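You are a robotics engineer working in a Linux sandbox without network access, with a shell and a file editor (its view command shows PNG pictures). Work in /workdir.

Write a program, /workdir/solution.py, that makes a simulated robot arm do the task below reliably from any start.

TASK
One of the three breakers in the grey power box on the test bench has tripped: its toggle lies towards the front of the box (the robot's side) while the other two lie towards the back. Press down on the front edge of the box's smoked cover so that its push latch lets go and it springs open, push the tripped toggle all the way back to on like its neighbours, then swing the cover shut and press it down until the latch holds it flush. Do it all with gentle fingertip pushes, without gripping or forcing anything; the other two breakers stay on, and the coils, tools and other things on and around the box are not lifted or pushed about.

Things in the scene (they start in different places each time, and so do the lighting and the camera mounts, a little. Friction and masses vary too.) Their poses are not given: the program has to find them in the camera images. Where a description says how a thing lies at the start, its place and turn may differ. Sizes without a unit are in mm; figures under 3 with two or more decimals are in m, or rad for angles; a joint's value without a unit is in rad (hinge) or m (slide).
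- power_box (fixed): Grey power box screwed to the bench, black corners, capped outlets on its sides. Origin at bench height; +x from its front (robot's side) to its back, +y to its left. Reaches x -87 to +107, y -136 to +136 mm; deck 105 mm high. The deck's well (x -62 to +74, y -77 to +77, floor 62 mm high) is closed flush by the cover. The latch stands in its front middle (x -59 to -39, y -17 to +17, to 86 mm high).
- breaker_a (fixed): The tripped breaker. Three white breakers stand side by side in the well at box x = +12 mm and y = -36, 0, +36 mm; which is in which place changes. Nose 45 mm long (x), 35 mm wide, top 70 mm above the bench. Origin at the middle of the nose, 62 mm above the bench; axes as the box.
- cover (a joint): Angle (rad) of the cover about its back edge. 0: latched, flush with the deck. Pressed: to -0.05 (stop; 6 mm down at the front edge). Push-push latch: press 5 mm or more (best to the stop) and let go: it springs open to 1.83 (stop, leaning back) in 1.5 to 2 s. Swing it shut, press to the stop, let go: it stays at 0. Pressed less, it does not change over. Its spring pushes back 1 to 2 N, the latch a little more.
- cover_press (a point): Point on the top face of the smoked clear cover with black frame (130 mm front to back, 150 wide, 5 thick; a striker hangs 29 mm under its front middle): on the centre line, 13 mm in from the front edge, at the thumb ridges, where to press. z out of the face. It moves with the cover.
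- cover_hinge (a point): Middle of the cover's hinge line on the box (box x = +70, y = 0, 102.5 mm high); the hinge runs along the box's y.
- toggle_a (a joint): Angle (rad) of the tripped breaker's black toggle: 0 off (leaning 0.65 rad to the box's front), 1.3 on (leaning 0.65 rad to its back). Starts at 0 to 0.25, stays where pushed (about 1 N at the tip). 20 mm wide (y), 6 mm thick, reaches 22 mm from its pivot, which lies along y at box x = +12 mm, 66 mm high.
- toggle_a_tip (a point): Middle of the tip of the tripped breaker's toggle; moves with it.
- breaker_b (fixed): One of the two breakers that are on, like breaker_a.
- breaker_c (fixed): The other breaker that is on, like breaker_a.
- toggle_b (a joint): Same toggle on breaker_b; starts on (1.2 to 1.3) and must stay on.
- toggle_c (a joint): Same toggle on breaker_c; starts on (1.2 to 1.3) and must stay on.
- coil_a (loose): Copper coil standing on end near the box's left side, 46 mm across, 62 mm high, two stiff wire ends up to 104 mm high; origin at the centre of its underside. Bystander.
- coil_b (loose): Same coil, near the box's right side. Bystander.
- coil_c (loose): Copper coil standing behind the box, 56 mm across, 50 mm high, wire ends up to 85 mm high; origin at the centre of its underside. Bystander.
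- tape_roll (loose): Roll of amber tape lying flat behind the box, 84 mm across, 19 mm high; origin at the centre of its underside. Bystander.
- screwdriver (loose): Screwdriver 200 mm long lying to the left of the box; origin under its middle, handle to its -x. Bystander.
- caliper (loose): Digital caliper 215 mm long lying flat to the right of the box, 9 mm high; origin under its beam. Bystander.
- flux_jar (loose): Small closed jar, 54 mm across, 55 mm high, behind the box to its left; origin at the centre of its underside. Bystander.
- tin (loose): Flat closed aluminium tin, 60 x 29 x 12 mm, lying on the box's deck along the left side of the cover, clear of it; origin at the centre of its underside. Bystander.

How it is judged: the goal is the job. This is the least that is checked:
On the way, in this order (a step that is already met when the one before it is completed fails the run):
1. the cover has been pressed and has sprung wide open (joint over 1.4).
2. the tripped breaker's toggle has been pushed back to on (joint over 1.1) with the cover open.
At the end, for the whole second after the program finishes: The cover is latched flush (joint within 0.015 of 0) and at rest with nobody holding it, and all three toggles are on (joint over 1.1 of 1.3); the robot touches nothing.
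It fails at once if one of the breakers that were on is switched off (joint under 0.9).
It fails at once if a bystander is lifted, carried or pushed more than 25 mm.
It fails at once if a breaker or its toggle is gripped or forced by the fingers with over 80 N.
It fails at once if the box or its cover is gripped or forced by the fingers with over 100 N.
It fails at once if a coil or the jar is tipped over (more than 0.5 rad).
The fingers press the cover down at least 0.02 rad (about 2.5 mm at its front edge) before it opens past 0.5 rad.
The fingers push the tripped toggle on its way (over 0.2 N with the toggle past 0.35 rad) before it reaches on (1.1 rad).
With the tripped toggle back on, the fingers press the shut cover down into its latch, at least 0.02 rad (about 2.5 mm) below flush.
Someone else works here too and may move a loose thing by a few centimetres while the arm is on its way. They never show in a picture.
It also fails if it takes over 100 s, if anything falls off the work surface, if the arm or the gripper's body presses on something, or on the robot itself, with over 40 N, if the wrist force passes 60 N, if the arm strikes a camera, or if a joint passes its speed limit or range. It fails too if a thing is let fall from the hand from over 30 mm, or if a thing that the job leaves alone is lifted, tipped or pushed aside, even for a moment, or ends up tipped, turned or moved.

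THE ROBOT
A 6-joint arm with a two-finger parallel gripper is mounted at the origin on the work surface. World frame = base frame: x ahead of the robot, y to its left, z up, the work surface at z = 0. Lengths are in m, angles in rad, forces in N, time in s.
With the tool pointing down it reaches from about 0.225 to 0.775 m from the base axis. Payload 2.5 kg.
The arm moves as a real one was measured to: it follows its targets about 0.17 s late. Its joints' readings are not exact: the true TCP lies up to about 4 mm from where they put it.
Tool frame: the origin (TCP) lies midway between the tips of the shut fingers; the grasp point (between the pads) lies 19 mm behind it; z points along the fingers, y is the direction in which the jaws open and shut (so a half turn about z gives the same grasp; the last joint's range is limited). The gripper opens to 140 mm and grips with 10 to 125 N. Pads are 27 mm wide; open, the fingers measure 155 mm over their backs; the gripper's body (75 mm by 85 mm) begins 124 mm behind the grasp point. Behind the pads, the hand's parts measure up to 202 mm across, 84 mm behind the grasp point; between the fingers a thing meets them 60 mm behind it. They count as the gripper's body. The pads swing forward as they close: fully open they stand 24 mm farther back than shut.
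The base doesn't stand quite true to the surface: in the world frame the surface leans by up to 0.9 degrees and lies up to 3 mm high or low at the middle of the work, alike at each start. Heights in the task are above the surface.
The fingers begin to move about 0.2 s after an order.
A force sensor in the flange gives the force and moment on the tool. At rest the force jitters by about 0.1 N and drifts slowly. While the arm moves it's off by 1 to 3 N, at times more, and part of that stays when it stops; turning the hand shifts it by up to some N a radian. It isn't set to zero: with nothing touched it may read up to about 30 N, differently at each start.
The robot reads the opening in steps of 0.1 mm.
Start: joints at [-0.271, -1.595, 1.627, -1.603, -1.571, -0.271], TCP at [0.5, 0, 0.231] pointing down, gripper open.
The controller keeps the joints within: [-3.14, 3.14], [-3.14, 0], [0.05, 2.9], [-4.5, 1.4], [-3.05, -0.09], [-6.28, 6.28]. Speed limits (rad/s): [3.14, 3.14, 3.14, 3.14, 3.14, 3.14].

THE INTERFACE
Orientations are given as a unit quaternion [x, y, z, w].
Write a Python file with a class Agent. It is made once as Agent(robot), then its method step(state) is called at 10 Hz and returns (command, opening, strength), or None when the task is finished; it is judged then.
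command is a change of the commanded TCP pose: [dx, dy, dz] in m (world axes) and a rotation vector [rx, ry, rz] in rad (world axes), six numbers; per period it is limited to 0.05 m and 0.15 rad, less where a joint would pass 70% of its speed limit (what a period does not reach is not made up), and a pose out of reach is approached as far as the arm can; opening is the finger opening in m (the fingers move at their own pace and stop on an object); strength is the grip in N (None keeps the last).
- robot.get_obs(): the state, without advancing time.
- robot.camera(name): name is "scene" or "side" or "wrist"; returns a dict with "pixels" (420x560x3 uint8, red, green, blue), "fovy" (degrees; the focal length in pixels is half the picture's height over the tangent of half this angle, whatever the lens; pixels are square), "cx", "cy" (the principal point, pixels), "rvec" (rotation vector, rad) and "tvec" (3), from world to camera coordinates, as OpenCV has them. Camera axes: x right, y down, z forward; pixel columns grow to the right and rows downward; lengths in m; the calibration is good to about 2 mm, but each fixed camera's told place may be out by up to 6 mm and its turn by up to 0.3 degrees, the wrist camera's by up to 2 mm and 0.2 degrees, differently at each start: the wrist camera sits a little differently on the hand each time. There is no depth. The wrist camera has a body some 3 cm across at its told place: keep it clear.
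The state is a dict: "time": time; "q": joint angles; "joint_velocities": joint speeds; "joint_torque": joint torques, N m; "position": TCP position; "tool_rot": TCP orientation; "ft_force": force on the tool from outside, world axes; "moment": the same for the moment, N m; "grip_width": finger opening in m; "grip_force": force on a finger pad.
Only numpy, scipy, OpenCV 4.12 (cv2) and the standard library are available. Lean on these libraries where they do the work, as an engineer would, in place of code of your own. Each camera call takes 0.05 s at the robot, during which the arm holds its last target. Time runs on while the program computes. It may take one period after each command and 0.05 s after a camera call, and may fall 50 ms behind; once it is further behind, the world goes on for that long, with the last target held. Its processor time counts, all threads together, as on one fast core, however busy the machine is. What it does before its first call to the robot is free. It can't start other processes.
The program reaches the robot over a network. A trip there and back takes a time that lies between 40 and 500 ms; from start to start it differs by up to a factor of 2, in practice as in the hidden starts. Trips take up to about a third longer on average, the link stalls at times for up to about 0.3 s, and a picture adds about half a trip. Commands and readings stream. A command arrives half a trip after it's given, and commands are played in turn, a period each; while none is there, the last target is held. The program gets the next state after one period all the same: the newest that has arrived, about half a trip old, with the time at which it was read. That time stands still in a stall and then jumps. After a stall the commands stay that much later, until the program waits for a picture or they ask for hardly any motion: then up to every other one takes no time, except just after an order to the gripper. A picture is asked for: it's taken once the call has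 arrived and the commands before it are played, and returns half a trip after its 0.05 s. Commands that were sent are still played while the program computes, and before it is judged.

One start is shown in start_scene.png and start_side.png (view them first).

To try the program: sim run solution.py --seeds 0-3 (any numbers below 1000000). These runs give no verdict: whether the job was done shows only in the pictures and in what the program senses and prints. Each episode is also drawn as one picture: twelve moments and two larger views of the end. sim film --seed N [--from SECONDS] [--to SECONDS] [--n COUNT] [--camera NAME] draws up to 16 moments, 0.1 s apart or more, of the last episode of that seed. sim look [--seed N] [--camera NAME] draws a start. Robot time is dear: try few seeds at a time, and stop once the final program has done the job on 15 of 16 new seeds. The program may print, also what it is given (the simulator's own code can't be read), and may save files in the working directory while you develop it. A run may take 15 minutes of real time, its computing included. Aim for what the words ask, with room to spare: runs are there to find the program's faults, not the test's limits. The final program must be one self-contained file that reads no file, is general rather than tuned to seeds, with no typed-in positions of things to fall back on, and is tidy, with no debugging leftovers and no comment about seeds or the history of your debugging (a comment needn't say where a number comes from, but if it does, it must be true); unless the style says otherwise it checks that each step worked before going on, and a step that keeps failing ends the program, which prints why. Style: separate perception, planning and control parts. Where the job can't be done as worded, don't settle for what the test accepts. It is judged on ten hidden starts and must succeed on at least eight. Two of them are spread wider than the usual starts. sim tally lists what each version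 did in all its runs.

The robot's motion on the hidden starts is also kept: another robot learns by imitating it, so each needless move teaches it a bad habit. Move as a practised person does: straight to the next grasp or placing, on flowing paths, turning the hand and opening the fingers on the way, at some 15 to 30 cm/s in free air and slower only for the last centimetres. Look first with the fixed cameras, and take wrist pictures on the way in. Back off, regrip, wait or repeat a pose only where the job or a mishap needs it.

View /workdir/start_scene.png

View /workdir/start_side.png

```bash
cd /workdir; ls -la; sim --help; sim run --help; sim look --help; sim film --help; nproc; python3 -c "import cv2,scipy,numpy;print(cv2.__version__,scipy.__version__,numpy.__version__)"
```

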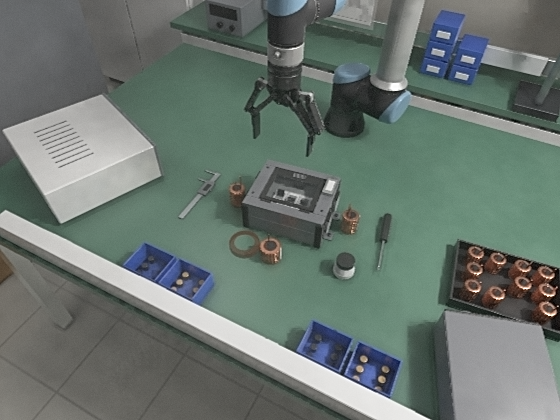

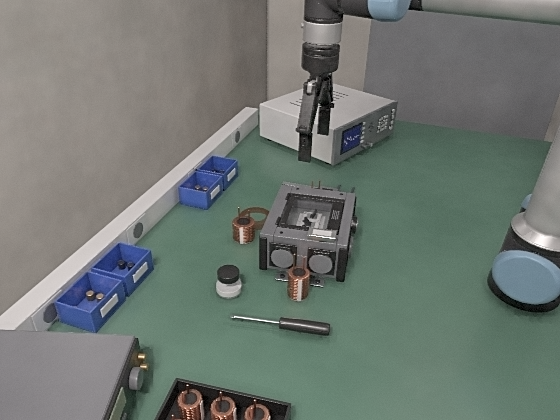

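```text
total 660
drwxr-xr-x  3 agent agent   4096 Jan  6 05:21 .
drwxr-xr-x 23 root  root    4096 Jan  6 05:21 ..
drwxr-xr-x  2 agent agent   4096 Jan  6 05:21 pics
-rw-r--r--  1 agent agent 342281 Jan  1  1970 start_scene.png
-rw-r--r--  1 agent agent 317510 Jan  1  1970 start_side.png
usage: sim [-h] {run,look,film,tally} ...

positional arguments:
  {run,look,film,tally}

options:
  -h, --help            show this help message and exit
usage: sim run [-h] [--seeds SEEDS] [--film] program

positional arguments:
  program

options:
  -h, --help     show this help message and exit
  --seeds SEEDS
  --film
usage: sim look [-h] [--seed SEED] [--camera CAMERA]

options:
  -h, --help       show this help message and exit
  --seed SEED
  --camera CAMERA
usage: sim film [-h] [--seed SEED] [--from START] [--to STOP] [--n N]
                [--camera CAMERA]

options:
  -h, --help       show this help message and exit
  --seed SEED
  --from START
  --to STOP
  --n N
  --camera CAMERA
4
4.12.0 1.16.1 2.3.5
```

```bash
cd /workdir; sim look --seed 0 --camera wrist; sim look --seed 1; ls pics
mkdir -p data
cat > probe.py <<'E'
import numpy as np, pickle, time, os
class Agent:
    def __init__(s, robot):
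        s.r=robot
    def step(s, st):
        d={n:s.r.camera(n) for n in ("scene","side","wrist")}
        d['st']=st
        print(st, {n:{k:v for k,v in d[n].items() if k!='pixels'} for n in ("scene","side","wrist")}, s.r.get_obs()['time'])
        pickle.dump(d,open('/workdir/data/start_%d.pkl'%(time.time_ns()),'wb'))
        return None
E
sim run probe.py --seeds 0-5; ls data pics
```

```text
picture: /workdir/pics/look_1.png
picture: /workdir/pics/look_2.png
look_1.png
look_2.png
seed 0: ran (2.78 s)
  peaks (forces smoothed over 0.04 s; joint_speed as a share of its limit): {'wrist_N': 0.02, 'joint_speed': 0.0}
  printed:
    {'time': 0.0, 'q': array([-0.271296, -1.5945  ,  1.6272  , -1.6035  , -1.5708  , -0.271308]), 'joint_velocities': array([ 0.00029236, -0.00035456, -0.00146693,  0.00014754, -0.00137464,
            0.00038568]), 'joint_torque': array([ 3.38547076e-01, -2.27442182e+01, -2.36942011e+01, -2.67667025e+00,
            6.62422365e-03,  1.60286809e-02]), 'position': array([5.00008455e-01, 6.58224662e-06, 2.31198861e-01]), 'tool_rot': array([1.00000000e+00, 5.99999663e-06, 1.27724092e-06, 2.26160861e-06]), 'ft_force': array([ 3.23529288,  5.62669748, -9.38698347]), 'moment': array([ 0.1064583 , -0.08709821, -0.01422484]), 'grip_force': 0.0, 'grip_width': 0.14003000000000002} {'scene': {'fovy': 53.552396099442404, 'cx': 283.8959481842784, 'cy': 214.30802172648248, 'rvec': array([ 1.37554794,  2.23207502, -0.86859329]), 'tvec': array([ 0.20913497, -0.32340909,  1.52513767])}, 'side': {'fovy': 46.988170420753775, 'cx': 278.66909112378283, 'cy': 214.44358326135128, 'rvec': array([ 0.45014554, -2.56824289,  1.47349564]), 'tvec': array([0.54142288, 0.16160432, 1.05838185])}, 'wrist': {'fovy': 57.918470588634726, 'cx': 275.69825999230926, 'cy': 211.81455618232212, 'rvec': array([-2.09469018,  2.09527292,  0.25127906]), 'tvec': array([-0.01071154,  0.45523148,  0.57911875])}} 1.325
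seed 1: ran (2.63 s)
  peaks (forces smoothed over 0.04 s; joint_speed as a share of its limit): {'wrist_N': 0.02, 'joint_speed': 0.0}
  printed:
    {'time': 0.0, 'q': array([-0.271296, -1.5945  ,  1.6272  , -1.6035  , -1.5708  , -0.271296]), 'joint_velocities': array([-2.47958309e-04,  2.63225911e-05, -1.35169230e-03,  4.40213454e-04,
            1.28898356e-04,  1.06743738e-03]), 'joint_torque': array([  0.34722761, -22.79670931, -23.6743891 ,  -2.67072557,
             0.05085828,   0.03729361]), 'position': array([5.00008455e-01, 6.58224662e-06, 2.31198861e-01]), 'tool_rot': array([ 1.00000000e+00, -3.37364510e-12,  1.27725449e-06,  2.26160095e-06]), 'ft_force': array([ 0.67448199, -5.78585158, -2.43194005]), 'moment': array([-0.00579055,  0.04352065, -0.08461483]), 'grip_force': 0.0, 'grip_width': 0.14003000000000002} {'scene': {'fovy': 53.552396099442404, 'cx': 283.8959481842784, 'cy': 214.30802172648248, 'rvec': array([ 1.40921952,  2.19155978, -0.86665576]), 'tvec': array([ 0.18293784, -0.33425717,  1.50056844])}, 'side': {'fovy': 46.988170420753775, 'cx': 278.66909112378283, 'cy': 214.44358326135128, 'rvec': array([ 0.39030395, -2.57091626,  1.45100579]), 'tvec': array([0.54821065, 0.13402083, 1.08078617])}, 'wrist': {'fovy': 57.918470588634726, 'cx': 275.69825999230926, 'cy': 211.81455618232212, 'rvec': array([-2.09469017,  2.09527296,  0.25127932]), 'tvec': array([-0.01071168,  0.45523088,  0.57912071])}} 1.2
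seed 2: ran (2.95 s)
  peaks (forces smoothed over 0.04 s; joint_speed as a share of its limit): {'wrist_N': 0.02, 'joint_speed': 0.0}
  printed:
    {'time': 0.0, 'q': array([-0.271296, -1.5945  ,  1.6272  , -1.6035  , -1.5708  , -0.271296]), 'joint_velocities': array([-0.00034539, -0.00046151, -0.0001876 ,  0.00075464, -0.0002497 ,
           -0.00018885]), 'joint_torque': array([ 3.38690878e-01, -2.28319944e+01, -2.36957654e+01, -2.67746825e+00,
            1.02564335e-02, -2.88177045e-02]), 'position': array([5.00008455e-01, 6.58224662e-06, 2.31198861e-01]), 'tool_rot': array([ 1.00000000e+00, -3.37364510e-12,  1.27725449e-06,  2.26160095e-06]), 'ft_force': array([-0.24718302, -1.8580106 , -8.16789626]), 'moment': array([ 0.13921363, -0.01252322,  0.00036721]), 'grip_force': 0.0, 'grip_width': 0.14003000000000002} {'scene': {'fovy': 53.552396099442404, 'cx': 283.8959481842784, 'cy': 214.30802172648248, 'rvec': array([ 1.39022605,  2.22509268, -0.89959394]), 'tvec': array([ 0.2288323 , -0.33341659,  1.52882744])}, 'side': {'fovy': 46.988170420753775, 'cx': 278.66909112378283, 'cy': 214.44358326135128, 'rvec': array([ 0.44296022, -2.57101051,  1.44858717]), 'tvec': array([0.55442386, 0.16264519, 1.09046173])}, 'wrist': {'fovy': 57.918470588634726, 'cx': 275.69825999230926, 'cy': 211.81455618232212, 'rvec': array([-2.0946903 ,  2.09527271,  0.25127928]), 'tvec': array([-0.01071072,  0.45522818,  0.57912184])}} 1.4833
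seed 3: ran (2.59 s)
  peaks (forces smoothed over 0.04 s; joint_speed as a share of its limit): {'wrist_N': 0.02, 'joint_speed': 0.0}
  printed:
    {'time': 0.0, 'q': array([-0.271296, -1.5945  ,  1.6272  , -1.6035  , -1.5708  , -0.271296]), 'joint_velocities': array([-4.74070693e-04,  2.78979216e-04, -5.98964521e-04,  9.10178726e-04,
           -8.77496018e-04, -5.36149850e-06]), 'joint_torque': array([ 3.05187556e-01, -2.28912769e+01, -2.37047835e+01, -2.63255914e+00,
            2.91459049e-02, -5.72358384e-03]), 'position': array([5.00008455e-01, 6.58224662e-06, 2.31198861e-01]), 'tool_rot': array([ 1.00000000e+00, -3.37364510e-12,  1.27725449e-06,  2.26160095e-06]), 'ft_force': array([2.78405881, 0.27309826, 0.81528253]), 'moment': array([-0.00755377, -0.04066171,  0.01448125]), 'grip_force': 0.0, 'grip_width': 0.14003000000000002} {'scene': {'fovy': 53.552396099442404, 'cx': 283.8959481842784, 'cy': 214.30802172648248, 'rvec': array([ 1.39328839,  2.22066596, -0.88357559]), 'tvec': array([ 0.22447393, -0.33490645,  1.52548874])}, 'side': {'fovy': 46.988170420753775, 'cx': 278.66909112378283, 'cy': 214.44358326135128, 'rvec': array([ 0.42923058, -2.54542801,  1.50670108]), 'tvec': array([0.52718859, 0.17180862, 1.08134992])}, 'wrist': {'fovy': 57.918470588634726, 'cx': 275.69825999230926, 'cy': 211.81455618232212, 'rvec': array([-2.09469026,  2.0952728 ,  0.2512793 ]), 'tvec': array([-0.01071115,  0.45523019,  0.57911979])}} 1.1583
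seed 4: ran (3.07 s)
  peaks (forces smoothed over 0.04 s; joint_speed as a share of its limit): {'wrist_N': 0.02, 'joint_speed': 0.0}
  printed:
    {'time': 0.0, 'q': array([-0.271296, -1.5945  ,  1.6272  , -1.6035  , -1.5708  , -0.271296]), 'joint_velocities': array([-1.83753277e-04,  7.36091089e-05, -9.06716169e-04,  1.23964338e-04,
           -1.08377077e-03,  5.71539440e-04]), 'joint_torque': array([ 3.31709887e-01, -2.28630530e+01, -2.37049628e+01, -2.66159408e+00,
           -2.55424117e-02, -2.18881486e-02]), 'position': array([5.00008455e-01, 6.58224662e-06, 2.31198861e-01]), 'tool_rot': array([ 1.00000000e+00, -3.37364510e-12,  1.27725449e-06,  2.26160095e-06]), 'ft_force': array([-7.25130486, -0.86510088, -2.04475632]), 'moment': array([-0.01051871,  0.19792381, -0.02685987]), 'grip_force': 0.0, 'grip_width': 0.14003000000000002} {'scene': {'fovy': 53.552396099442404, 'cx': 283.8959481842784, 'cy': 214.30802172648248, 'rvec': array([ 1.39906138,  2.1904931 , -0.89836108]), 'tvec': array([ 0.17949996, -0.31076414,  1.5405169 ])}, 'side': {'fovy': 46.988170420753775, 'cx': 278.66909112378283, 'cy': 214.44358326135128, 'rvec': array([ 0.39047116, -2.60513324,  1.45299789]), 'tvec': array([0.52448634, 0.15381146, 1.07898975])}, 'wrist': {'fovy': 57.918470588634726, 'cx': 275.69825999230926, 'cy': 211.81455618232212, 'rvec': array([-2.09469034,  2.09527274,  0.25127943]), 'tvec': array([-0.0107122 ,  0.4552316 ,  0.57912107])}} 1.5667
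seed 5: ran (2.8 s)
  peaks (forces smoothed over 0.04 s; joint_speed as a share of its limit): {'wrist_N': 0.02, 'joint_speed': 0.0}
  printed:
    {'time': 0.0, 'q': array([-0.271296, -1.5945  ,  1.6272  , -1.6035  , -1.5708  , -0.271296]), 'joint_velocities': array([ 0.00011396,  0.0007132 , -0.0010654 , -0.00022465, -0.00048233,
            0.00037339]), 'joint_torque': array([ 3.35669377e-01, -2.29364186e+01, -2.37450569e+01, -2.64314416e+00,
           -3.62861124e-02,  1.86530774e-02]), 'position': array([5.00008455e-01, 6.58224662e-06, 2.31198861e-01]), 'tool_rot': array([ 1.00000000e+00, -3.37364510e-12,  1.27725449e-06,  2.26160095e-06]), 'ft_force': array([ 1.04149899, -6.52858758, -1.36551408]), 'moment': array([-0.4610695 , -0.10113064,  0.11745689]), 'grip_force': 0.0, 'grip_width': 0.14003000000000002} {'scene': {'fovy': 53.552396099442404, 'cx': 283.8959481842784, 'cy': 214.30802172648248, 'rvec': array([ 1.35066401,  2.24003398, -0.87335234]), 'tvec': array([ 0.23647827, -0.31960234,  1.51565073])}, 'side': {'fovy': 46.988170420753775, 'cx': 278.66909112378283, 'cy': 214.44358326135128, 'rvec': array([ 0.39243332, -2.55007556,  1.46607693]), 'tvec': array([0.54089423, 0.15544928, 1.07830659])}, 'wrist': {'fovy': 57.918470588634726, 'cx': 275.69825999230926, 'cy': 211.81455618232212, 'rvec': array([-2.09469024,  2.09527267,  0.25127925]), 'tvec': array([-0.01071047,  0.4552284 ,  0.5791205 ])}} 1.35
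6 run
data:
start_1799212923126445722.pkl
start_1799212923163614478.pkl
start_1799212923544183370.pkl
start_1799212923770609672.pkl
start_1799212926567154933.pkl
start_1799212926816222601.pkl

pics:
look_1.png
look_2.png
```

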